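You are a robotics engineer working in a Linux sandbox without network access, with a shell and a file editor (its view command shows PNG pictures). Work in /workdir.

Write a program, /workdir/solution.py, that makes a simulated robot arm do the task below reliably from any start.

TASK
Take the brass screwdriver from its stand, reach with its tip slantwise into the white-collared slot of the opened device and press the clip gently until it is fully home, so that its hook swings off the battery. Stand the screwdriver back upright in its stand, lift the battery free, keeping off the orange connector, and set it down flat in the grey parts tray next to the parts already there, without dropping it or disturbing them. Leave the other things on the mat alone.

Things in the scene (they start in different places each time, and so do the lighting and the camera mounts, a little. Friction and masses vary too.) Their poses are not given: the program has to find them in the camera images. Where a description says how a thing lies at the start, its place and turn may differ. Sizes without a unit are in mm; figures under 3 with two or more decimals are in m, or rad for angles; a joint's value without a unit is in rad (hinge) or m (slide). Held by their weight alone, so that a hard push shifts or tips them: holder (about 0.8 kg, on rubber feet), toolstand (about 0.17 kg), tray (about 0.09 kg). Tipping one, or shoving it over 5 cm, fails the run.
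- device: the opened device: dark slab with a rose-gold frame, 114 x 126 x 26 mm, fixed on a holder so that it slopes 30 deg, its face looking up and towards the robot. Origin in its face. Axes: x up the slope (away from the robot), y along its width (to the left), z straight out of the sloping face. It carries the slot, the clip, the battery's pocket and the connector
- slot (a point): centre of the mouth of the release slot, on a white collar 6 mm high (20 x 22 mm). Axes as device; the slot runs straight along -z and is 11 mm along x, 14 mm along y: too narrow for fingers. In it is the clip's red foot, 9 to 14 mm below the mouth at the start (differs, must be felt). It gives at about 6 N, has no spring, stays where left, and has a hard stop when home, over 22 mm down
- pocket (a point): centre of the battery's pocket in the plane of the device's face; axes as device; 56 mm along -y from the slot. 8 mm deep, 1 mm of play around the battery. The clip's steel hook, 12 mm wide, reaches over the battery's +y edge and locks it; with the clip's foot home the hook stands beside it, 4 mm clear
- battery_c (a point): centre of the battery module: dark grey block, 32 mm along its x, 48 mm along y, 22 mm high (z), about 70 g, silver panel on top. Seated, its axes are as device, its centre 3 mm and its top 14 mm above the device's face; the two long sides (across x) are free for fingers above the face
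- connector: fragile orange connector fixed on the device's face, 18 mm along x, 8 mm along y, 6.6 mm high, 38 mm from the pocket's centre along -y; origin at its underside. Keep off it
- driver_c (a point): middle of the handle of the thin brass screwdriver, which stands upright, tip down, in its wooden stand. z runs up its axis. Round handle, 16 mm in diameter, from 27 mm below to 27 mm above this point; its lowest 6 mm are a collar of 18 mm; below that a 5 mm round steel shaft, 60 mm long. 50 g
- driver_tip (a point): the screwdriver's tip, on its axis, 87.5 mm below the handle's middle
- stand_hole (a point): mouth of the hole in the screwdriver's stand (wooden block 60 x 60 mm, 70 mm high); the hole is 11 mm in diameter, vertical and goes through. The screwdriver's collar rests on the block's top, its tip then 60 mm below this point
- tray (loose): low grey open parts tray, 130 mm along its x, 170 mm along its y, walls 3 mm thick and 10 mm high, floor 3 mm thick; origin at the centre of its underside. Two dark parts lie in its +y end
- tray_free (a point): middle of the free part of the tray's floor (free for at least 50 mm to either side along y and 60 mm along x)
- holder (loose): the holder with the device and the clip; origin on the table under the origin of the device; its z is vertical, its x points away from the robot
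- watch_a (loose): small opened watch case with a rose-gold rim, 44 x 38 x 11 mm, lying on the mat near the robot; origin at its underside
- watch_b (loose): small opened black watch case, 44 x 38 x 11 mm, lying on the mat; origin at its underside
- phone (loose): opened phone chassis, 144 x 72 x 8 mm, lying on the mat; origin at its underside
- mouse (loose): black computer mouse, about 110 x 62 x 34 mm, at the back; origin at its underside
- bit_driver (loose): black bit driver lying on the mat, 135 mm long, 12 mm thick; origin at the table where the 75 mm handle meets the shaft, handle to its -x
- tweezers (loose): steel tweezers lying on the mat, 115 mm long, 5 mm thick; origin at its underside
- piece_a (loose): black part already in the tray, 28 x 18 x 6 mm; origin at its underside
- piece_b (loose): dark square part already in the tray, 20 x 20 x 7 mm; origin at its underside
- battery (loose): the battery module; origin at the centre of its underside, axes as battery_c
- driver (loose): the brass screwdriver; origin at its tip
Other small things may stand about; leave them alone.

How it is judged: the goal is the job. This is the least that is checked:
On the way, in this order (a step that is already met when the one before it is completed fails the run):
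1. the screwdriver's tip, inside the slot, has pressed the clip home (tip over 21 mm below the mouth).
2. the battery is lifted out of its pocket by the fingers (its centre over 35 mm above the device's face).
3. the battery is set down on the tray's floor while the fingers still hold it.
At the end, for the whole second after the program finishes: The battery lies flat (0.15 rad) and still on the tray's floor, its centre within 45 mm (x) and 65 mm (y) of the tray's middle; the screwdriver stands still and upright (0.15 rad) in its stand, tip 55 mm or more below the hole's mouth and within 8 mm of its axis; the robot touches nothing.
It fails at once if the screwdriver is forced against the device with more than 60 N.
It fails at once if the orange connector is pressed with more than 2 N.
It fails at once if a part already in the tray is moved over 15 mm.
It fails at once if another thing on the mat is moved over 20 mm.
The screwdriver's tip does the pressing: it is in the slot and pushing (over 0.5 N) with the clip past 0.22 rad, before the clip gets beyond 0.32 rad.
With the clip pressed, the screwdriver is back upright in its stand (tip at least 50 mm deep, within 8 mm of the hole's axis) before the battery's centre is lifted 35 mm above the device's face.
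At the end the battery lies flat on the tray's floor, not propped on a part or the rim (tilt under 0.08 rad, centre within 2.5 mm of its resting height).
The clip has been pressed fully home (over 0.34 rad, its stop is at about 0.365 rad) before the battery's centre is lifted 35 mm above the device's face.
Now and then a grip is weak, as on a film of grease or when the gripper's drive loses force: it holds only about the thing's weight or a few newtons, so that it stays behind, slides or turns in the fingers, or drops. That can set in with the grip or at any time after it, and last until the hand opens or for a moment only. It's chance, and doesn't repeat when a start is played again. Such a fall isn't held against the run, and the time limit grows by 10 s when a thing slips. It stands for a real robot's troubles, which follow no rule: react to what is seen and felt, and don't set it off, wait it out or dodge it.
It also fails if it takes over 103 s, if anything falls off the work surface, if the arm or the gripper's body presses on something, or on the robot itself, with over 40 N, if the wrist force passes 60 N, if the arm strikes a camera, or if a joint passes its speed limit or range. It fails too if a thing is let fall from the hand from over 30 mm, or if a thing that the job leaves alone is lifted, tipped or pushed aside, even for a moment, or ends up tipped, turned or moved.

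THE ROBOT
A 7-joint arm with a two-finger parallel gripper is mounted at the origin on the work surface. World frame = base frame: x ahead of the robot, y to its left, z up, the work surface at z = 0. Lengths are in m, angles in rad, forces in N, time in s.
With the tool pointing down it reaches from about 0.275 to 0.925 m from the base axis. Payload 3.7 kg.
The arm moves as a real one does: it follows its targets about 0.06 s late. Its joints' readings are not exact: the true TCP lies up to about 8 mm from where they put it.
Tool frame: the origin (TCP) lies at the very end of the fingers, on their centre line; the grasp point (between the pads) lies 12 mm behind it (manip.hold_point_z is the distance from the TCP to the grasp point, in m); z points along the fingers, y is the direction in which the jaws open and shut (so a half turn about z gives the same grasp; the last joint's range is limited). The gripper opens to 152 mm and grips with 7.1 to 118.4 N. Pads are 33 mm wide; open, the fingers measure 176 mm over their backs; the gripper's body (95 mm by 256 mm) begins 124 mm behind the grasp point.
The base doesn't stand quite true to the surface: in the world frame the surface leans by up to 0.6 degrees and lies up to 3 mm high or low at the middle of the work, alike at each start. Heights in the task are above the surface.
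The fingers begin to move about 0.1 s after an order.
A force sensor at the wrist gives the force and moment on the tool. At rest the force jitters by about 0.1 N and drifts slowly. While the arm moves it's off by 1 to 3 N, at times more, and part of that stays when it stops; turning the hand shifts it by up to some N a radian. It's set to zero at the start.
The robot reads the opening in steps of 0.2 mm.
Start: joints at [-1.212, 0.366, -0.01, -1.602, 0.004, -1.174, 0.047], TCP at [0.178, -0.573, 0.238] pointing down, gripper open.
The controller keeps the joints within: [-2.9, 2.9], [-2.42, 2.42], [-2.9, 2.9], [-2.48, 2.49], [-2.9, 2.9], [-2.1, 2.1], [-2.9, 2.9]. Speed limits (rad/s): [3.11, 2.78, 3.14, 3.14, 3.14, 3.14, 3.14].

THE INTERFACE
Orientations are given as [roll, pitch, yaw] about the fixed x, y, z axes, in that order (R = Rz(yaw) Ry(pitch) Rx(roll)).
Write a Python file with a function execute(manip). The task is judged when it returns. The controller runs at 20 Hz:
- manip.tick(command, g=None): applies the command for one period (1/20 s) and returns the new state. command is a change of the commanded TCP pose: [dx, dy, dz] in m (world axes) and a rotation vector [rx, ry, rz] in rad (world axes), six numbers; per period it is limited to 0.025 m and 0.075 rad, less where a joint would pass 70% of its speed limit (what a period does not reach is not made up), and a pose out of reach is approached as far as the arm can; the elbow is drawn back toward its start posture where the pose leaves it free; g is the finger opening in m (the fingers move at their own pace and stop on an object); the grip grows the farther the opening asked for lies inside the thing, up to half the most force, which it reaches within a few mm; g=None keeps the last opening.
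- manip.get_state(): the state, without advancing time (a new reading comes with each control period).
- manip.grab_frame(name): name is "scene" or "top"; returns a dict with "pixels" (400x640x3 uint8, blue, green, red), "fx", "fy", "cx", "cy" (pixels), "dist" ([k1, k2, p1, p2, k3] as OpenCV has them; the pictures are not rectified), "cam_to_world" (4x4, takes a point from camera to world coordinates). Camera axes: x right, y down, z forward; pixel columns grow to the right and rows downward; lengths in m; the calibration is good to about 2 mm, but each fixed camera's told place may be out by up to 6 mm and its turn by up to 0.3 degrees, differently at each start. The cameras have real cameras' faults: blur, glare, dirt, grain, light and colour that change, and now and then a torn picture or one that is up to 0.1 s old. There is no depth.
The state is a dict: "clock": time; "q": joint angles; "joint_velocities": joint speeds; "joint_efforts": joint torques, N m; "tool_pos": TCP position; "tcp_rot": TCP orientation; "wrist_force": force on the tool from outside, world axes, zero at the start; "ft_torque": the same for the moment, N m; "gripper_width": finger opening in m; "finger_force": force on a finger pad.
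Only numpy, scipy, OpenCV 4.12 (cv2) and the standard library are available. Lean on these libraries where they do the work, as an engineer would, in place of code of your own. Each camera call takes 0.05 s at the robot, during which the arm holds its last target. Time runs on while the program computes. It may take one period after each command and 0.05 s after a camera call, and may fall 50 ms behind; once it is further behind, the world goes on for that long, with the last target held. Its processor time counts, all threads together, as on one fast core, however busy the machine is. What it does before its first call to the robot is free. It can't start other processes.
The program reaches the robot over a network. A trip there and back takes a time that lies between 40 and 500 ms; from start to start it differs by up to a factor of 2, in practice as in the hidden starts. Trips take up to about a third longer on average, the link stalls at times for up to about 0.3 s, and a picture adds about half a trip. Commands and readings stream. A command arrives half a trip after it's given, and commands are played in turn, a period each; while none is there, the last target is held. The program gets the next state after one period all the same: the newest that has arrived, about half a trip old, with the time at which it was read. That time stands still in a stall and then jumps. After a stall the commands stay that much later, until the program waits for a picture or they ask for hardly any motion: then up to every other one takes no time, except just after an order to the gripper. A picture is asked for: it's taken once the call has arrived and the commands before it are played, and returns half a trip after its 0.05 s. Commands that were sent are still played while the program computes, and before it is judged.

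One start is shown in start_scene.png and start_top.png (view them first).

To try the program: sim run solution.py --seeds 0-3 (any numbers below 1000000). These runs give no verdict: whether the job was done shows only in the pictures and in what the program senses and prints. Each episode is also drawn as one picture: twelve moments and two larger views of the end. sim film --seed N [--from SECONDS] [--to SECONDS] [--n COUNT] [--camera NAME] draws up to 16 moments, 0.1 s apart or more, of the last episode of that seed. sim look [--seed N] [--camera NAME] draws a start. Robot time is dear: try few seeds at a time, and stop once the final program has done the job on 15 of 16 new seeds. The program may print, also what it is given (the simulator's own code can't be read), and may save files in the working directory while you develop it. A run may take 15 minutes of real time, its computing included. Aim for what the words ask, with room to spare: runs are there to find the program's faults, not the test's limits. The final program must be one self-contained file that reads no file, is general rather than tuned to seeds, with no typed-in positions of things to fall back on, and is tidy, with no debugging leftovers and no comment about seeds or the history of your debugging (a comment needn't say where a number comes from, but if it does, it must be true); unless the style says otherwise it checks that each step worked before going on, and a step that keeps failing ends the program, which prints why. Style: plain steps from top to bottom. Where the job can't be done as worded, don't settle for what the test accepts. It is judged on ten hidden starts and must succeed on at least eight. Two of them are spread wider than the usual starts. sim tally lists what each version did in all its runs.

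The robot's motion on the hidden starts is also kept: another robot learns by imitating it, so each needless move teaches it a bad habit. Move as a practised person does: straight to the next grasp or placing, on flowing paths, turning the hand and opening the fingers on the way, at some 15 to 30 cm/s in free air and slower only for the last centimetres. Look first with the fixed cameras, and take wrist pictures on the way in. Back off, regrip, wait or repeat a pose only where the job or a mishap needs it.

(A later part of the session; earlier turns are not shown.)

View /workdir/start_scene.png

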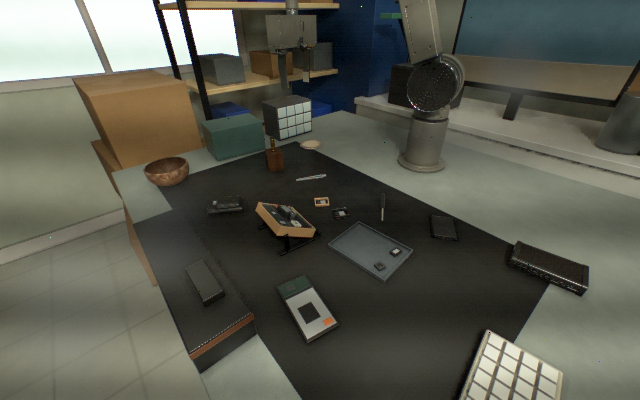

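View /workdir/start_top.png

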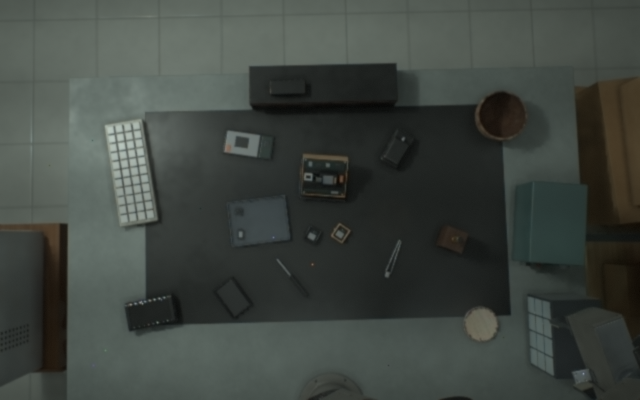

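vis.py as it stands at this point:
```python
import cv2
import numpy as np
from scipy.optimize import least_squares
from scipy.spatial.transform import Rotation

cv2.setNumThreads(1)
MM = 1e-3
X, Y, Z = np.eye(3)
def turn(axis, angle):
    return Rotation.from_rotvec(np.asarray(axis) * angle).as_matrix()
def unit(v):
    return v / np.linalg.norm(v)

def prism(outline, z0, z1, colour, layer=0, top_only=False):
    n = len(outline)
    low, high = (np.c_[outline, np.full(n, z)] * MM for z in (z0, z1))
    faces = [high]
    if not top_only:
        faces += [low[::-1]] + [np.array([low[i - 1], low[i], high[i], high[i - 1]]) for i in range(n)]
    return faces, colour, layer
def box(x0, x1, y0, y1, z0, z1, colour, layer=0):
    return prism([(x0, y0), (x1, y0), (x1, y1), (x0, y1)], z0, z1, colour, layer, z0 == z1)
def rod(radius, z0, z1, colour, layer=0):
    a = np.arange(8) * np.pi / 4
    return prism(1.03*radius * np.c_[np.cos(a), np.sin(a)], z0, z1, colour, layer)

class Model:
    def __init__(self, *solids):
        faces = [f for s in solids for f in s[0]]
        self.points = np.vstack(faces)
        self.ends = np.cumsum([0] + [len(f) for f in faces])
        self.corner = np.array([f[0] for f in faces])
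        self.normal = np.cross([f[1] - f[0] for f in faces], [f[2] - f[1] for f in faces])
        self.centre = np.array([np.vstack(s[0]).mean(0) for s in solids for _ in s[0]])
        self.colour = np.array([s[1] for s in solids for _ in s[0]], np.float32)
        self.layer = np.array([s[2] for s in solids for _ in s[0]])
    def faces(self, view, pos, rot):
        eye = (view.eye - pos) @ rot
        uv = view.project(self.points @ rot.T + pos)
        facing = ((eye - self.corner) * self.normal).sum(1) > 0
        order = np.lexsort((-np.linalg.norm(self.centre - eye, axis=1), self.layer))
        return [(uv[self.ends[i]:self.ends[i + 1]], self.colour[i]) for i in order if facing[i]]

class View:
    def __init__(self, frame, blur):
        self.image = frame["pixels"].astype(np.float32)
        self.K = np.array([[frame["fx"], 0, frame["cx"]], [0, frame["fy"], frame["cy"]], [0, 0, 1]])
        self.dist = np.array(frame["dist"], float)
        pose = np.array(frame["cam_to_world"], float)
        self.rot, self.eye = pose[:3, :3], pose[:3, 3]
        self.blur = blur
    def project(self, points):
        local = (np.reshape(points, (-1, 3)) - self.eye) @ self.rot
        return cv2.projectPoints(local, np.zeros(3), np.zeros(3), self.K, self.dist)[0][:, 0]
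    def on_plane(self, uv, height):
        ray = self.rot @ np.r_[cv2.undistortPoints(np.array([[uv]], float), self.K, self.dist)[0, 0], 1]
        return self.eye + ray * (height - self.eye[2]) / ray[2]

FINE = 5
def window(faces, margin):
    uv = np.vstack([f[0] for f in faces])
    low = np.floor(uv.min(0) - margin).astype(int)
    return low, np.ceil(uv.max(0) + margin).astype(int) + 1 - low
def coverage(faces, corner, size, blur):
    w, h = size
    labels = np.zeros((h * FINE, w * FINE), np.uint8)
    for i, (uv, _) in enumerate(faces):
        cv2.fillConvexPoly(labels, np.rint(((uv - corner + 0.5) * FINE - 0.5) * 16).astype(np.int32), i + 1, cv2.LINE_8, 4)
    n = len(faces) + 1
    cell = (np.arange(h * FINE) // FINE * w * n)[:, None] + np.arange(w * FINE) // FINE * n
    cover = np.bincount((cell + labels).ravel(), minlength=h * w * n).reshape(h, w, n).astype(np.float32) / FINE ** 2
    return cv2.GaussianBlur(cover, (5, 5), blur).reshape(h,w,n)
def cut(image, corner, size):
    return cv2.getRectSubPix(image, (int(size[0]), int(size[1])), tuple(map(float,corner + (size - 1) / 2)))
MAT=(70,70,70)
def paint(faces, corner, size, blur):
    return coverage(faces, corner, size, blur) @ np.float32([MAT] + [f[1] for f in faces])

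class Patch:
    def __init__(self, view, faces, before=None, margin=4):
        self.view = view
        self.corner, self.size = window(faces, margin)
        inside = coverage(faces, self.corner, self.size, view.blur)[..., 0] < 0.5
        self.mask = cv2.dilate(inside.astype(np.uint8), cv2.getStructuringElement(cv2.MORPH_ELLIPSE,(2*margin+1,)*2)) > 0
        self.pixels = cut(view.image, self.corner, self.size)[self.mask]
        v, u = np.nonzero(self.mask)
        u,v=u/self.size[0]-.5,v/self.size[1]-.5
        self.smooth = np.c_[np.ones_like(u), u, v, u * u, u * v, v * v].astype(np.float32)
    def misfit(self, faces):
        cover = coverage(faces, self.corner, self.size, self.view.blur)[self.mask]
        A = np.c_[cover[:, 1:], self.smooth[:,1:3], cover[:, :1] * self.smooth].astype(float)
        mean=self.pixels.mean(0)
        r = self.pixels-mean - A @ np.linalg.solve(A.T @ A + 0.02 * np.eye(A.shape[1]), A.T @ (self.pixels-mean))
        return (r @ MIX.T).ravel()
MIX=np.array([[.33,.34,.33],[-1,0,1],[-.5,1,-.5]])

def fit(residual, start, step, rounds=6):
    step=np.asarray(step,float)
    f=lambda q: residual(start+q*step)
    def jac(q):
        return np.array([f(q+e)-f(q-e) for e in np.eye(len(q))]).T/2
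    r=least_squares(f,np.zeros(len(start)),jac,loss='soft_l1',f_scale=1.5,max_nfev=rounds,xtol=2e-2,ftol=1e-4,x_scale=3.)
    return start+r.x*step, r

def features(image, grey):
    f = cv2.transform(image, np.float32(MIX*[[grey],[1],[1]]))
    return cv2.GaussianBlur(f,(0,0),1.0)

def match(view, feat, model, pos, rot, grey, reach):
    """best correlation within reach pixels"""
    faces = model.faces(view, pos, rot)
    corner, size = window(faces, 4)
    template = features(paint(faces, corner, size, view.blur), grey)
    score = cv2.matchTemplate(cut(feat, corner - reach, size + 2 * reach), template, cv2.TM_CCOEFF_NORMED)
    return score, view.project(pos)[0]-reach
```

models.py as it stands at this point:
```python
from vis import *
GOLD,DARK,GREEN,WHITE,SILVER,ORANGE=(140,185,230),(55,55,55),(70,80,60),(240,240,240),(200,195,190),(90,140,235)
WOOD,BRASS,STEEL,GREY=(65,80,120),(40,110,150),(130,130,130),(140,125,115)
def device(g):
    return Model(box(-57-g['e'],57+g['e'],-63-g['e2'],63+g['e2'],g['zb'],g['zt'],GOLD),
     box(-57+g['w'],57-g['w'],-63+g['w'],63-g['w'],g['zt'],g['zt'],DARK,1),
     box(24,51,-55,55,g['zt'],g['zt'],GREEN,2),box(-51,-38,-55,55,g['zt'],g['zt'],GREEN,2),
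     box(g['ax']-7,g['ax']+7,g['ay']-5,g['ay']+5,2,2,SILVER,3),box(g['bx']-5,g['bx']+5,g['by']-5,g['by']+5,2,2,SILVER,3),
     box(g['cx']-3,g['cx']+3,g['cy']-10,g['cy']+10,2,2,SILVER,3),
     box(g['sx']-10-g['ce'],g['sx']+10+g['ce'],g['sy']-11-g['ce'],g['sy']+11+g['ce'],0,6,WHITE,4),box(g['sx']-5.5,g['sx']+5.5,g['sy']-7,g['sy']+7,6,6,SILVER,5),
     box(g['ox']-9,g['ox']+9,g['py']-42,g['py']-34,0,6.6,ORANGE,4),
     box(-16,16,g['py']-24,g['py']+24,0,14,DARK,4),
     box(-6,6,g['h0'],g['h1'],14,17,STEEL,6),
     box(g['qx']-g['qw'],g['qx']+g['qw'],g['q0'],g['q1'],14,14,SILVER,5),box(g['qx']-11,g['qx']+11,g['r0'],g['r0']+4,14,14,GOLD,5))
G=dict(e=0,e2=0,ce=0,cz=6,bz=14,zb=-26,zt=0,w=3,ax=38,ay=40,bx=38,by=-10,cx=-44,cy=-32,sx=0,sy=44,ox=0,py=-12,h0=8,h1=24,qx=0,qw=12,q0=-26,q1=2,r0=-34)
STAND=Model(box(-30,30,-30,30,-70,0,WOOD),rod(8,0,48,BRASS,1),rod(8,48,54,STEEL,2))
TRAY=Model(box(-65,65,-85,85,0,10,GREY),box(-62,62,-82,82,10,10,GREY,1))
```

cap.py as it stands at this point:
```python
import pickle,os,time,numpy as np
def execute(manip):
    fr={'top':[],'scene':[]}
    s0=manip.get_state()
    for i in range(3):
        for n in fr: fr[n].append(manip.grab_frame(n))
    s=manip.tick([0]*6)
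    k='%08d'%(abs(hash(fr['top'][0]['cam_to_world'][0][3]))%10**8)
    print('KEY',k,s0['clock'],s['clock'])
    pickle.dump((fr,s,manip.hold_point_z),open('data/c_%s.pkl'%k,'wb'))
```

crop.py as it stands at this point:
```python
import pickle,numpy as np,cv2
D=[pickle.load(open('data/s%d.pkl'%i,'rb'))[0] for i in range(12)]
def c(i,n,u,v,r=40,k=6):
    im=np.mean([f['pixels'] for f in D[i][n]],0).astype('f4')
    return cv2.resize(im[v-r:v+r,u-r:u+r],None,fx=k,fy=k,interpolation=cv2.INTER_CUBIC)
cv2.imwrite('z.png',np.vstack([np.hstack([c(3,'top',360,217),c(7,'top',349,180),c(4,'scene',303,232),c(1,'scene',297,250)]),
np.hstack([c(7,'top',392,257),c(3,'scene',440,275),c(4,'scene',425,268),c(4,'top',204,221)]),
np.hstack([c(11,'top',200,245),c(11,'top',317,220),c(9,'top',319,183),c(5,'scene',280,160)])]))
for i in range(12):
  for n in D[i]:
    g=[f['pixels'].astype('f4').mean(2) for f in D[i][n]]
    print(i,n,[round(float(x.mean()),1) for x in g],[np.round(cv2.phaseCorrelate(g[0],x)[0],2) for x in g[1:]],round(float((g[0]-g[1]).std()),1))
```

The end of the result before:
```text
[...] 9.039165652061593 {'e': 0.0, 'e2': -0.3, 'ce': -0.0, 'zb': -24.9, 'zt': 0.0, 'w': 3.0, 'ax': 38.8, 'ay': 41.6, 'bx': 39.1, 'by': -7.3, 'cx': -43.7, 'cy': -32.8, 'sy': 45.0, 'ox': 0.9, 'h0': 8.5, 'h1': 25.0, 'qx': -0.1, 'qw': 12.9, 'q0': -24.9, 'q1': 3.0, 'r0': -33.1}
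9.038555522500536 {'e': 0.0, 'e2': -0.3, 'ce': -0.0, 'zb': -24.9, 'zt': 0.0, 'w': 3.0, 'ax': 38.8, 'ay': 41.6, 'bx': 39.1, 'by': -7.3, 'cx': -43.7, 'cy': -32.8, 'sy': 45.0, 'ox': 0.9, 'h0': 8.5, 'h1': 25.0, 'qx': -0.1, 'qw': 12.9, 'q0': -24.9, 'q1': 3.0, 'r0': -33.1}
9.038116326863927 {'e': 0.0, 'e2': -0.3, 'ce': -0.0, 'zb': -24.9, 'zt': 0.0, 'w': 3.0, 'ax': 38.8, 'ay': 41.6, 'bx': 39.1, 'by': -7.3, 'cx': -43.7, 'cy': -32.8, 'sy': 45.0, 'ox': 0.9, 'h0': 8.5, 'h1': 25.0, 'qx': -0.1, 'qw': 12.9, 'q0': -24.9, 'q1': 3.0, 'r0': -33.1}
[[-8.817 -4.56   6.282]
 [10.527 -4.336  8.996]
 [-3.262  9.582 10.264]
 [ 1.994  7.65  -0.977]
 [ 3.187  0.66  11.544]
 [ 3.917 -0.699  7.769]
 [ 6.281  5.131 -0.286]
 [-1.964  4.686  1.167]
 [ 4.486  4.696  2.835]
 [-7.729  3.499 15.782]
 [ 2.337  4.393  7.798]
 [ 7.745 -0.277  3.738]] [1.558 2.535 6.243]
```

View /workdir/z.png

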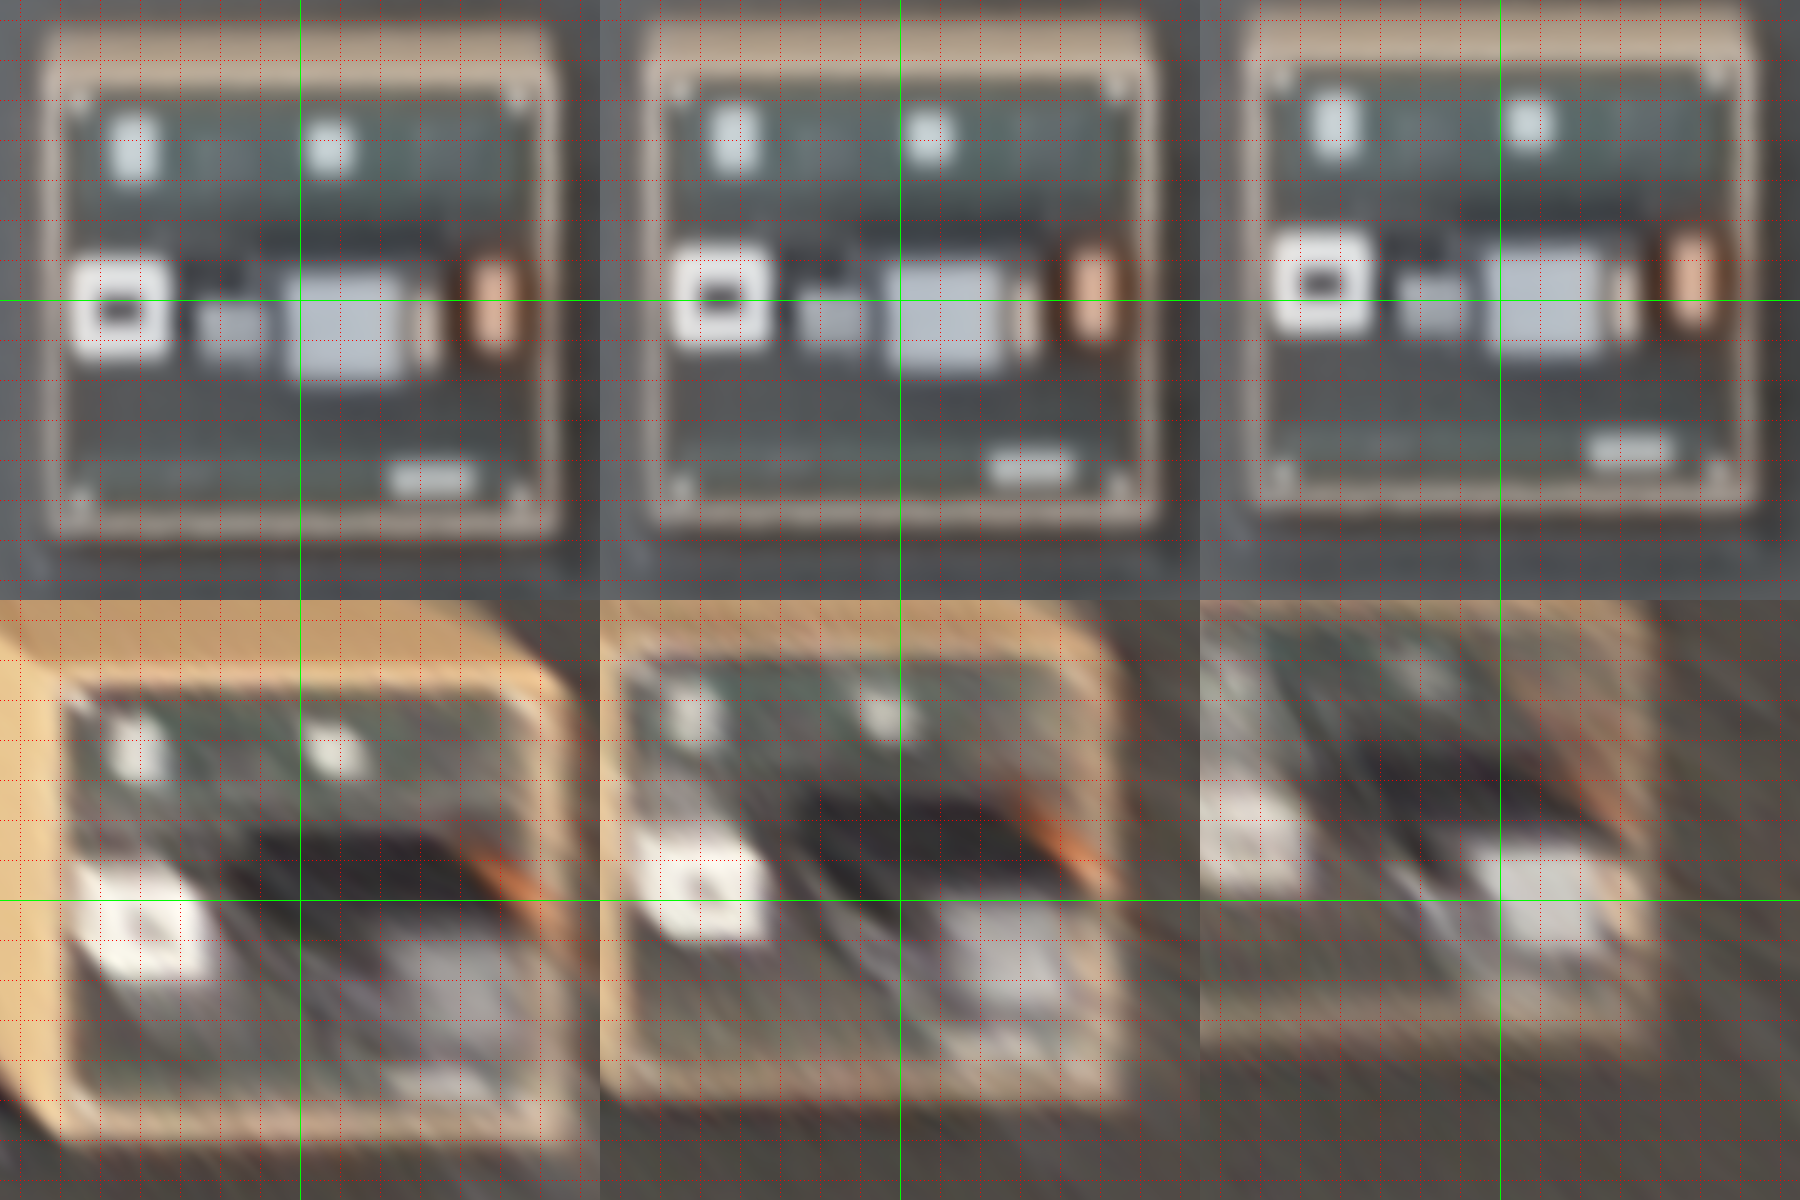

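```bash
cd /workdir; export OPENBLAS_NUM_THREADS=1; python3 - <<'E'
s=open('vis.py').read()
s=s[:s.index('def features')]
s+='''
GOLD,DARK,GREEN,WHITE,SILVER,ORANGE=(140,185,230),(55,55,55),(70,80,60),(240,240,240),(200,195,190),(90,140,235)
WOOD,BRASS,STEEL,GREY=(65,80,120),(40,110,150),(130,130,130),(140,125,115)
DEVICE = Model(
    box(-57, 57, -63, 63, -25, 0, GOLD), box(-54, 54, -60, 60, 0, 0, DARK, 1),
    box(24, 51, -55, 55, 0, 0, GREEN, 2), box(-51, -38, -55, 55, 0, 0, GREEN, 2),
    box(32, 46, 36.5, 46.5, 2, 2, SILVER, 3), box(34, 44, -12.3, -2.3, 2, 2, SILVER, 3),
    box(-46.7, -40.7, -43, -23, 2, 2, SILVER, 3),
    box(-10, 10, 34, 56, 0, 6, WHITE, 4), box(-5.5, 5.5, 38, 52, 6, 6, SILVER, 5),
    box(-9, 9, -53, -45, 0, 6.6, ORANGE, 4), box(-16, 16, -35, 13, 0, 14, DARK, 4),
    box(-13, 13, -25, 3, 14, 14, SILVER, 5), box(-11, 11, -33, -29, 14, 14, GOLD, 5),
    box(-6, 6, 8.5, 25, 14, 17, STEEL, 6))
STAND=Model(box(-30,30,-30,30,-70,0,WOOD),rod(8,0,48,BRASS,1),rod(8,48,54,STEEL,2))
TRAY=Model(box(-65,65,-85,85,0,10,GREY),box(-62,62,-82,82,10,10,GREY,1))
SLOPE=turn(Y,-np.pi/6)

def features(image, grey):
    f = cv2.transform(image, np.float32(MIX*[[grey],[1],[1]]))
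    f = cv2.GaussianBlur(f,(0,0),1.2)-cv2.GaussianBlur(f,(0,0),4)
    return f

def match(view, feat, model, pos, rot, grey, reach):
    faces = model.faces(view, pos, rot)
    corner, size = window(faces, 5)
    template = features(paint(faces, corner-8, size+16, view.blur), grey)[8:-8,8:-8]
    score = cv2.matchTemplate(cut(feat, corner - reach, size + 2 * np.array(reach)), template, cv2.TM_CCOEFF_NORMED)
    return score, view.project(pos)[0]-reach

def search(V,model,h,yaws,tilt,grey):
    F=[features(v.image,grey) for v in V]
    top,sc=V
    mid=top.on_plane(top.K[:2,2],h); reach=np.array([220,120])
    S=[match(top,F[0],model,mid,turn(Z,y)@tilt,grey,reach) for y in yaws]
    o=S[0][1];S=np.array([s[0] for s in S]);best=S.max(0);out=[]
    for k in range(6):
        _,s,_,(u,v)=cv2.minMaxLoc(best);cv2.circle(best,(u,v),15,-1,-1)
        yaw=yaws[S[:,v,u].argmax()];p=top.on_plane(o+(u,v),h)
        ss=[];ps=[]
        for vw,f in zip(V,F):
            s2,o2=match(vw,f,model,p,turn(Z,yaw)@tilt,grey,np.array([8,8]))
            _,m,_,uv=cv2.minMaxLoc(s2);p=vw.on_plane(o2+uv,h);ss.append(m);ps.append(p)
        out.append((sum(ss),ss,ps,yaw))
    out.sort(key=lambda t:-t[0])
    return out
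def refine(v,model,p,yaw,tilt):
    fc=lambda q:model.faces(v,np.r_[q[:2],p[2]],turn(Z,q[2])@tilt)
    q=np.r_[p[:2],yaw]
    for it in range(2):
        P=Patch(v,fc(q));s=P.misfit(fc(q)).std()
        q,r=fit(lambda q:P.misfit(fc(q))/s,q,[MM,MM,.015],4)
    return q
THINGS=[('dev',DEVICE,.057,np.radians(np.arange(-40,41,10)),SLOPE,1),('stand',STAND,.07,np.radians(np.arange(0,90,22.5)),np.eye(3),.25),('tray',TRAY,0,np.radians(np.arange(-40,41,8)),np.eye(3),.4)]
'''
open('v2.py','w').write(s)
open('grip.py','w').write(s+'''
import pickle
DOWN=np.diag([1.,-1,-1])
def orient(p): return Rotation.from_rotvec([p[3],p[4],0]).as_matrix()@turn(Z,p[5])@DOWN
def execute(manip):
    s=manip.get_state(); A=dict(p=np.r_[s['tool_pos'],0,0,s['tcp_rot'][2]]); log=[];shots=[]
    def step(p,g=None):
        c=np.r_[p[:3]-A['p'][:3],Rotation.from_matrix(orient(p)@orient(A['p']).T).as_rotvec()]
        A['p']=p;s=manip.tick(c,g);log.append((p,g,s));return s
    def move(*legs,g=None):
        P=[A['p']]
        for p,v in legs:
            p=np.array(p,float);d=p-P[-1];n=int(max(np.linalg.norm(d[:3])/v,np.linalg.norm(d[3:])/1.1)*20)+1
            P+=list(np.linspace(P[-1],p,n+1)[1:])
        w=np.hanning(13)[1:-1];w/=w.sum()
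        D=np.array([np.convolve(d,w) for d in np.diff(P,axis=0).T]).T
        for p in P[0]+np.cumsum(D,0): step(p,g)
    def wait(n,g=None):
        for i in range(n): step(A['p'],g)
    def shot(tag):
        wait(4);f=[manip.grab_frame(n) for n in('top','scene')];shots.append((tag,f,step(A['p']),A['p']));return [View(f[0],.9),View(f[1],.55)]
    V=shot('start');L={}
    for name,m,h,yaws,tilt,grey in THINGS[:2]:
        o=search(V,m,h,yaws,tilt,grey);q=np.mean([refine(v,m,p,o[0][3],tilt) for v,p in zip(V,o[0][2])],0);L[name]=q
    sx,sy,_=L['stand'];az=np.arctan2(.525-sy,.955-sx)-np.pi
    move(([sx,sy,.15,0,0,0],.25),g=.05);shot('st0')
    move(([sx,sy,.15,0,0,az],.25));shot('st1')
    move(([sx,sy,.092,0,0,az],.1));wait(5)
    for g in np.linspace(.05,.008,25):wait(1,g)
    wait(10);shot('grasp')
    move(([sx,sy,.2,0,0,az],.1));shot('lift')
    R=turn(Z,L['dev'][2])@SLOPE;p=np.r_[L['dev'][:2],.057]+R@[0,.045,.006+.082+.025];t=-np.pi/6*R[:2,1]
    move(([sx,sy,.26,0,0,az],.2),(np.r_[p+.06*R[:,2],t,-2.2],.25),(np.r_[p,t,-2.2],.2));shot('sl0')
    move((np.r_[p,t,L['dev'][2]],.25));shot('sl1')
    move((np.r_[p+.08*R[:,2],t,0],.25),([.73,.29,.27,0,0,.8],.25));shot('n0')
    move(([.73,.29,.27,0,0,.8-1.57],.25));shot('n1')
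    move(([.73,.29,.27,0,0,.8-3.14],.25));shot('n2')
    pickle.dump((shots,log,L),open('data/grip.pkl','wb'))
''')
E
cat > t3.py <<'E'
from v2 import *
import pickle,time
np.set_printoptions(precision=3,suppress=True,linewidth=150)
for i in range(12):
    d=pickle.load(open('data/s%d.pkl'%i,'rb'))[0]
    for name,m,h,yaws,tilt,grey in THINGS:
        V=[View(d['top'][0],.9),View(d['scene'][0],.55)]
        o=search(V,m,h,yaws,tilt,grey)
        print(i,name,np.array(o[0][1]),np.array(o[1][1]),o[0][2][0])
E
python3 t3.py | sort -s -k2,2; sim run grip.py --seeds 3
```

```bash
cd /workdir; cat > t4.py <<'E'
from v2 import *
import pickle
shots,log,L=pickle.load(open('data/grip.pkl','rb'))
def c(k,cam,r,dz=.03):
    tag,f,s,p=shots[k];v=View(f[cam],1);uv=v.project(s['tool_pos']+[0,0,dz])[0].round()
    return cv2.resize(cut(v.image,uv-r,np.array([2*r,2*r])),(480,480),interpolation=cv2.INTER_CUBIC)
im=np.vstack([np.hstack([c(k,0,60) for k in(1,2,5,6)]),np.hstack([c(k,1,60,0) for k in(1,2,5,6)])])
cv2.imwrite('z.png',im.clip(0,255).astype('u1'))
def c2(k):
    tag,f,s,p=shots[k];v=View(f[1],1);uv=v.project(s['tool_pos'])[0].round()
    return cv2.resize(cut(v.image,uv-[105,190],np.array([210,260])),None,fx=3,fy=3,interpolation=cv2.INTER_CUBIC)
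cv2.imwrite('z2.png',np.hstack([c2(k) for k in(7,8,9)]).clip(0,255).astype('u1'))
np.set_printoptions(precision=2,suppress=True,linewidth=170)
for i,(p,g,s) in enumerate(log[:330]):
  if i%3==0:print(i,s['clock'],g and round(g,3),(p[:3]*1000).round(),(s['tool_pos']-p[:3])*1000,s['wrist_force'],s['ft_torque'],s['gripper_width'],round(s['finger_force'],1))
E
python3 t4.py
```

View /workdir/z.png

View /workdir/z2.png

```text
seed 3: ran (35.2 s, 0.43 s of it while the program computed)
  peaks (forces smoothed over 0.04 s; joint_speed as a share of its limit): {'wrist_N': 4.39, 'joint_speed': 0.35}
seed 3 drawn, picture: /workdir/pics/film_13_3.png
1 run
```

```text
0 0.0 None [ 178. -573.  238.] [0. 0. 0.] [0. 0. 0.] [-0.   -0.   -0.01] 0.15246 0.0
3 0.0833 None [ 178. -573.  238.] [-0.02 -0.01 -0.01] [-0.01 -0.14  0.1 ] [-0.   -0.01 -0.  ] 0.15246 0.0
6 1.5833 0.05 [ 178. -572.  238.] [-0.64 -0.47  0.12] [-0.17  0.08 -0.17] [-0.01  0.01 -0.01] 0.15246 0.0
9 1.7417 0.05 [ 186. -566.  236.] [-8.55 -6.37  1.8 ] [ 0.1  -0.19 -0.01] [-0.    0.    0.01] 0.15246 0.0
12 1.8667 0.05 [ 207. -550.  232.] [-29.8  -22.14   6.23] [ 0.04 -0.05 -0.17] [-0.01  0.01  0.  ] 0.15092 0.0
15 2.0417 0.05 [ 236. -529.  226.] [-53.56 -41.69  11.42] [-3.22 -2.87  0.75] [-0.25  0.21 -0.03] 0.116886 0.0
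18 2.1833 0.05 [ 265. -507.  219.] [-62.41 -47.72  12.66] [-1.37 -0.89 -1.14] [-0.08  0.12 -0.01] 0.085008 0.0
21 2.3083 0.05 [ 294. -486.  213.] [-65.89 -50.11  14.62] [ 1.64 -0.34 -0.75] [ 0.01 -0.01 -0.01] 0.057442 0.0
24 2.4833 0.05 [ 324. -464.  207.] [-64.5  -49.22  15.2 ] [-1.9  -1.96 -0.19] [-0.11  0.14 -0.01] 0.050204 0.0
27 2.6417 0.05 [ 353. -442.  201.] [-63.63 -47.89  14.34] [ 2.31  1.61 -2.68] [0.02 0.   0.01] 0.050050000000000004 0.0
30 2.775 0.05 [ 382. -421.  195.] [-66.66 -50.12  15.07] [ 0.61 -0.84  0.17] [-0.01  0.01  0.01] 0.050050000000000004 0.0
33 2.9333 0.05 [ 411. -399.  189.] [-74.06 -55.86  16.93] [-2.47 -1.63 -0.68] [-0.16  0.2  -0.01] 0.050050000000000004 0.0
36 3.0417 0.05 [ 440. -377.  183.] [-82.57 -62.32  19.93] [-1.54 -1.6  -0.87] [ 0.01  0.01 -0.01] 0.050050000000000004 0.0
39 3.1917 0.05 [ 469. -356.  177.] [-81.5  -62.39  23.56] [-1.7  -0.12 -1.06] [ 0.02  0.   -0.  ] 0.050050000000000004 0.0
42 3.3583 0.05 [ 499. -334.  170.] [-78.42 -59.73  23.65] [-0.59 -2.05 -1.02] [ 0.01 -0.   -0.01] 0.050050000000000004 0.0
45 3.5417 0.05 [ 528. -312.  164.] [-76.12 -51.79  19.09] [-2.58  2.32 -1.21] [ 0.08  0.11 -0.  ] 0.050050000000000004 0.0
48 3.675 0.05 [ 557. -291.  158.] [-80.39 -53.67  19.1 ] [-0.9   0.14  0.01] [ 0.    0.02 -0.  ] 0.050050000000000004 0.0
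51 3.8333 0.05 [ 582. -272.  153.] [-74.23 -49.65  18.11] [-0.14  1.26 -0.43] [0.01 0.04 0.01] 0.050050000000000004 0.0
54 3.9667 0.05 [ 594. -263.  150.] [-58.34 -40.64  14.91] [-0.87 -0.85  1.05] [-0.01  0.03 -0.  ] 0.050050000000000004 0.0
57 4.1167 0.05 [ 596. -262.  150.] [-28.45 -21.75   7.55] [ 0.8  -0.25 -0.45] [ 0.03 -0.05  0.02] 0.050050000000000004 0.0
60 4.2917 None [ 596. -262.  150.] [-3.91 -3.37  1.05] [ 1.33  0.34 -0.14] [ 0.04 -0.08  0.01] 0.050050000000000004 0.0
63 5.3833 None [ 596. -262.  150.] [-0.05 -0.83  0.49] [-0.66 -0.03 -0.66] [-0.01  0.02  0.01] 0.050050000000000004 0.0
66 5.55 None [ 596. -262.  150.] [-0.03 -0.79  0.5 ] [-0.67 -0.13 -0.67] [-0.01  0.01 -0.01] 0.050050000000000004 0.0
69 5.6667 None [ 596. -262.  150.] [0.12 0.23 0.53] [-0.56  0.16 -0.25] [ 0.02 -0.02  0.01] 0.050050000000000004 0.0
72 5.825 None [ 596. -262.  150.] [0.28 0.08 0.79] [-0.32  0.07 -0.51] [-0.01  0.01  0.01] 0.050050000000000004 0.0
75 5.975 None [ 596. -262.  150.] [ 0.06 -0.09  0.48] [-0.34  0.59 -0.38] [-0.02  0.01 -0.01] 0.050050000000000004 0.0
78 6.1417 None [ 596. -262.  150.] [ 0.29 -0.01  0.48] [-0.81 -1.06 -0.34] [-0.02 -0.   -0.  ] 0.050050000000000004 0.0
81 6.2167 None [ 596. -262.  150.] [ 0.4  -0.01  0.46] [-1.94 -0.03 -0.23] [ 0.    0.01 -0.02] 0.050050000000000004 0.0
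84 6.4167 None [ 596. -262.  150.] [0.27 0.08 0.4 ] [ 0.03  0.62 -0.79] [-0.01  0.    0.  ] 0.050050000000000004 0.0
87 6.5917 None [ 596. -262.  150.] [0.31 0.17 0.4 ] [-0.04  0.31  0.8 ] [-0.01  0.01 -0.01] 0.050050000000000004 0.0
90 6.7417 None [ 596. -262.  150.] [0.29 0.11 0.39] [ 0.21  0.47 -0.22] [-0.02  0.    0.  ] 0.050050000000000004 0.0
93 6.8333 None [ 596. -262.  150.] [0.28 0.15 0.38] [-0.86  0.27 -0.79] [-0.02  0.01 -0.01] 0.050050000000000004 0.0
96 7.025 None [ 596. -262.  150.] [0.37 0.27 0.41] [ 0.81 -0.94 -0.8 ] [-0.01  0.    0.01] 0.050050000000000004 0.0
99 7.1833 None [ 596. -262.  150.] [0.28 0.08 0.42] [-0.22 -0.09 -0.54] [-0.01  0.01  0.02] 0.050050000000000004 0.0
102 7.3167 None [ 596. -262.  150.] [0.3  0.12 0.39] [-0.51 -0.43 -0.32] [-0.02 -0.    0.01] 0.050050000000000004 0.0
105 7.5 None [ 596. -262.  150.] [0.3  0.13 0.39] [ 1.27 -0.33 -0.11] [-0.03 -0.   -0.01] 0.050050000000000004 0.0
108 7.65 None [ 596. -262.  150.] [0.29 0.12 0.36] [-0.27 -0.86 -0.06] [-0.03 -0.   -0.  ] 0.050050000000000004 0.0
111 7.775 None [ 596. -262.  150.] [ 0.15 -0.05  0.28] [-0.44 -1.68 -0.78] [-0.02  0.01 -0.02] 0.050050000000000004 0.0
114 8.8917 None [ 596. -262.  150.] [-0.23 -0.7   0.81] [ 0.27 -0.28 -0.67] [-0.03  0.   -0.01] 0.050050000000000004 0.0
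117 9.0417 None [ 596. -262.  149.] [-0.2  -0.79  1.74] [ 0.03 -0.22 -0.42] [-0.01  0.01  0.01] 0.050050000000000004 0.0
120 9.1667 None [ 596. -262.  143.] [-0.1  -0.71  7.76] [ 0.2  -0.29 -0.36] [-0.02 -0.01 -0.01] 0.050050000000000004 0.0
123 9.275 None [ 596. -262.  131.] [ 0.13 -0.28 19.98] [-0.2  -0.59 -0.46] [-0.02 -0.   -0.  ] 0.050050000000000004 0.0
126 9.4833 None [ 596. -262.  116.] [ 0.47 -0.49 31.67] [-0.   -1.06  0.72] [-0.02  0.01 -0.  ] 0.050050000000000004 0.0
129 9.5917 None [ 596. -262.  103.] [ 1.09 -0.79 41.46] [-0.44 -0.88  0.5 ] [-0.02  0.03 -0.  ] 0.050050000000000004 0.0
132 9.8083 None [ 596. -262.   94.] [ 1.18 -0.84 30.46] [ 0.35 -0.51 -0.4 ] [-0.04 -0.   -0.01] 0.050050000000000004 0.0
135 9.9583 None [ 596. -262.   92.] [ 0.35 -0.59 17.73] [ 0.12 -1.24 -0.91] [-0.02  0.   -0.01] 0.050050000000000004 0.0
138 10.1083 None [ 596. -262.   92.] [-0.2  -0.34  5.32] [-0.04  0.   -1.44] [-0.02  0.01 -0.01] 0.050050000000000004 0.0
141 10.2333 None [ 596. -262.   92.] [-0.28 -0.32  0.8 ] [ 0.06 -1.33 -1.01] [-0.02  0.01 -0.  ] 0.050050000000000004 0.0
144 10.3917 0.046 [ 596. -262.   92.] [-0.19 -0.46 -0.33] [-0.06 -0.4  -0.47] [-0.02 -0.01 -0.01] 0.050050000000000004 0.0
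147 10.5583 0.041 [ 596. -262.   92.] [-0.53 -0.32 -1.42] [-0.02 -0.11 -0.25] [-0.02  0.01  0.  ] 0.050050000000000004 0.0
150 10.7 0.036 [ 596. -262.   92.] [-0.84 -0.2  -2.31] [ 0.28 -0.7  -0.4 ] [-0.03 -0.01  0.01] 0.050050000000000004 0.0
153 10.825 0.031 [ 596. -262.   92.] [-1.07 -0.13 -2.9 ] [-0.16 -0.57 -0.74] [-0.03 -0.    0.  ] 0.047278 0.0
156 11.0083 0.026 [ 596. -262.   92.] [-0.35 -0.37 -0.72] [ 0.57 -0.33 -0.4 ] [-0.02 -0.01  0.01] 0.04081 0.0
159 11.0833 0.02 [ 596. -262.   92.] [-0.1  -0.45  0.02] [ 0.36 -0.3  -0.85] [-0.03 -0.01 -0.  ] 0.038192000000000004 0.0
162 11.2667 0.015 [ 596. -262.   92.] [ 0.04 -0.52  0.64] [-0.06 -0.69 -0.54] [-0.01  0.    0.  ] 0.031878000000000004 0.0
165 11.4417 0.01 [ 596. -262.   92.] [ 0.05 -0.47  0.67] [ 0.08 -0.6  -0.72] [-0.02  0.    0.  ] 0.025718 0.0
168 11.5917 None [ 596. -262.   92.] [-0.06 -0.44  0.7 ] [-0.19 -0.6  -0.71] [-0.01  0.02  0.  ] 0.020328 0.0
171 11.7167 None [ 596. -262.   92.] [-0.17 -0.39  0.72] [-0.81  0.1  -0.66] [0.08 0.23 0.  ] 0.01617 2.9
174 11.8667 None [ 596. -262.   92.] [ 0.02 -0.48  0.66] [-0.35 -0.76 -1.13] [0.03 0.1  0.  ] 0.014938 58.9
177 12.05 None [ 596. -262.   92.] [ 0.05 -0.49  0.69] [-0.42 -0.6  -1.3 ] [0.02 0.11 0.01] 0.014938 58.9
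180 12.1917 None [ 596. -262.   92.] [ 0.01 -0.46  0.7 ] [-0.31 -0.42 -1.03] [0.03 0.12 0.  ] 0.014938 58.9
183 13.3333 None [ 596. -262.   92.] [ 0.11 -0.43  0.42] [-0.59 -0.48 -1.19] [0.02 0.12 0.01] 0.014938 58.9
186 13.4667 None [ 596. -262.   96.] [ 0.09 -0.43 -3.57] [-0.23 -0.46 -1.14] [0.02 0.1  0.  ] 0.014938 58.9
189 13.6083 None [ 596. -262.  107.] [  0.12  -0.65 -14.3 ] [-0.16 -0.62 -1.56] [0.02 0.05 0.01] 0.014938 58.9
192 13.75 None [ 596. -262.  121.] [  0.91  -0.86 -27.32] [-0.69 -1.05 -0.58] [ 0.02  0.09 -0.  ] 0.014938 58.9
195 13.9 None [ 596. -262.  136.] [ -2.57   0.39 -35.85] [-0.24 -0.88 -2.3 ] [-0.03  0.01  0.01] 0.014938 58.9
198 14.05 None [ 596. -262.  151.] [ -2.7    0.37 -36.39] [-1.66  0.21  0.89] [-0.04 -0.03 -0.  ] 0.014938 58.9
201 14.2417 None [ 596. -262.  166.] [ -0.7   -0.25 -31.97] [-0.37 -0.91 -2.07] [-0.02 -0.01 -0.  ] 0.014938 58.9
204 14.3583 None [ 596. -262.  180.] [ -0.26  -0.42 -34.81] [ 0.14 -0.78 -0.82] [-0.03  0.01  0.01] 0.014938 58.9
207 14.5 None [ 596. -262.  193.] [ -0.08  -0.45 -33.34] [ 0.06 -0.06 -0.94] [-0.02 -0.01 -0.01] 0.014938 58.9
210 14.675 None [ 596. -262.  199.] [  0.01  -0.46 -22.35] [ 0.07 -1.42 -1.35] [-0.02 -0.01  0.01] 0.014938 58.9
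213 14.8167 None [ 596. -262.  200.] [  0.11  -0.5  -10.94] [-0.43 -0.72 -0.19] [-0.02  0.01  0.  ] 0.014938 58.9
216 14.9333 None [ 596. -262.  200.] [ 0.29 -0.62 -2.95] [-0.46 -0.88  0.07] [-0.03  0.01 -0.  ] 0.014938 58.9
219 16.1667 None [ 596. -262.  200.] [ 0.45 -0.6   1.45] [ 0.11 -0.58 -0.91] [-0.01  0.   -0.01] 0.014938 58.9
222 16.3083 None [ 596. -262.  204.] [ 0.47 -0.6  -2.34] [ 0.17 -0.53 -0.9 ] [-0.03  0.    0.  ] 0.014938 58.9
225 16.475 None [ 596. -262.  219.] [  0.47  -0.6  -17.24] [ 0.05 -0.55 -0.5 ] [-0.03 -0.   -0.  ] 0.014938 58.9
228 16.5417 None [ 594. -260.  241.] [  1.87  -2.65 -39.09] [-0.25 -0.91 -0.76] [-0.05  0.02 -0.  ] 0.014938 58.9
231 16.75 None [ 585. -248.  253.] [  8.37 -13.93 -41.81] [ 0.58 -1.14 -2.75] [-0.02  0.01  0.  ] 0.014938 58.9
234 16.925 None [ 567. -224.  251.] [ 27.55 -37.71 -14.04] [0.7  0.96 0.4 ] [-0.06 -0.08  0.01] 0.014938 58.9
237 17.075 None [ 546. -196.  244.] [ 43.66 -62.77  11.67] [ 0.16 -3.39  2.62] [-0.45  0.06 -0.01] 0.014938 58.9
240 17.2083 None [ 525. -167.  238.] [ 51.63 -71.69  19.92] [ 2.15 -1.81 -0.15] [-0.09  0.05 -0.01] 0.014938 58.9
243 17.3667 None [ 504. -139.  231.] [ 50.14 -70.29  21.3 ] [ 0.59 -2.13 -1.71] [-0.02  0.32 -0.  ] 0.014938 58.9
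246 17.5167 None [ 483. -110.  225.] [ 50.49 -70.42  22.13] [-1.08  0.1  -1.83] [-0.04  0.57  0.01] 0.014938 58.9
249 17.6667 None [462. -82. 218.] [ 52.03 -71.14  21.73] [ 0.93 -2.14 -0.62] [-0.05  0.61 -0.01] 0.014938 58.9
252 17.825 None [443. -56. 210.] [ 54.68 -74.27  24.73] [ 0.63  0.43 -1.15] [-0.16  0.47 -0.04] 0.014938 58.9
255 17.975 None [437. -39. 195.] [ 37.96 -62.7   31.74] [ 0.76  0.31 -0.8 ] [0.02 0.86 0.03] 0.014938 58.9
258 18.0917 None [446. -34. 174.] [ 12.46 -47.78  48.28] [-2.31 -0.56  0.35] [-0.06  1.02 -0.01] 0.014938 58.9
261 18.275 None [454. -34. 159.] [-13.49 -18.37  52.62] [-2.06  1.6   0.14] [0.08 1.31 0.08] 0.014938 58.9
264 18.4 None [456. -33. 155.] [-13.17  -7.16  45.01] [-2.41  1.19  0.24] [0.12 1.27 0.1 ] 0.014938 58.9
267 18.5667 None [456. -33. 155.] [-0.66 -1.3  21.82] [ 1.87 -0.05 -0.8 ] [-0.07  1.15  0.01] 0.014938 58.9
270 19.6417 None [456. -33. 155.] [ 0.08 -0.23  0.73] [ 0.04 -0.86 -0.21] [-0.07  1.15 -0.  ] 0.014938 58.9
273 19.8 None [456. -33. 155.] [ 0.02 -0.23  0.68] [ 0.04 -0.85 -0.45] [-0.07  1.15  0.01] 0.014938 58.9
276 19.95 None [456. -33. 155.] [-0.23 -0.45  0.55] [-0.07 -0.66 -0.38] [-0.08  1.14 -0.01] 0.014938 58.9
279 20.1 None [456. -33. 155.] [-0.43 -0.72  0.38] [ 0.24 -1.01 -0.73] [-0.09  1.12 -0.01] 0.014938 58.9
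282 20.2417 None [456. -33. 155.] [-1.1  -0.41 -0.1 ] [-0.07 -0.8  -0.91] [-0.08  1.15 -0.01] 0.014938 58.9
285 20.3917 None [456. -33. 155.] [-2.23 -0.29 -0.86] [-0.46 -1.48 -1.01] [-0.09  1.15 -0.01] 0.014938 58.9
288 20.5333 None [456. -33. 155.] [-3.41 -0.13 -1.66] [ 0.57 -0.96  0.15] [-0.07  1.14 -0.01] 0.014938 58.9
291 20.675 None [456. -33. 155.] [-4.44 -0.02 -2.37] [-0.72 -1.25 -0.26] [-0.08  1.14 -0.01] 0.014938 58.9
294 20.85 None [456. -33. 155.] [-5.52  0.09 -3.08] [ 0.36 -0.86  0.04] [-0.09  1.12  0.01] 0.014938 58.9
297 20.9667 None [456. -33. 155.] [-6.15  0.14 -3.5 ] [ 0.34  0.23 -0.95] [-0.06  1.13 -0.01] 0.014938 58.9
300 21.1417 None [456. -33. 155.] [-6.92  0.19 -4.  ] [ 0.82  0.42 -0.2 ] [-0.08  1.12 -0.  ] 0.014938 58.9
303 21.2833 None [456. -33. 155.] [-7.46  0.23 -4.36] [-0.66  0.68 -0.47] [-0.06  1.12  0.  ] 0.014938 58.9
306 21.3917 None [456. -33. 155.] [-7.84  0.27 -4.62] [-1.11  0.84  0.22] [-0.07  1.12 -0.01] 0.014938 58.9
309 21.5667 None [456. -33. 155.] [-7.08  0.22 -4.1 ] [-0.83  0.49  0.05] [-0.07  1.14  0.01] 0.014938 58.9
312 21.7083 None [456. -33. 155.] [-7.11  0.22 -4.12] [0.05 0.49 0.21] [-0.05  1.14 -0.  ] 0.014938 58.9
315 21.9 None [456. -33. 155.] [-7.14  0.25 -4.14] [-0.02  0.86 -1.44] [-0.07  1.14 -0.01] 0.014938 58.9
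318 22.05 None [456. -33. 155.] [-7.14  0.25 -4.14] [ 0.22  0.59 -2.09] [-0.06  1.13  0.  ] 0.014938 58.9
321 22.1667 None [456. -33. 155.] [-7.17  0.26 -4.15] [-0.69 -0.6  -1.95] [-0.08  1.14  0.  ] 0.014938 58.9
324 22.3333 None [456. -33. 155.] [-7.17  0.27 -4.15] [-1.97  0.83 -0.57] [-0.07  1.14  0.01] 0.014938 58.9
327 23.4417 None [456. -33. 155.] [ 0.33 -0.56  0.71] [-0.15  0.18 -0.83] [-0.05  1.16 -0.  ] 0.014938 58.9
```

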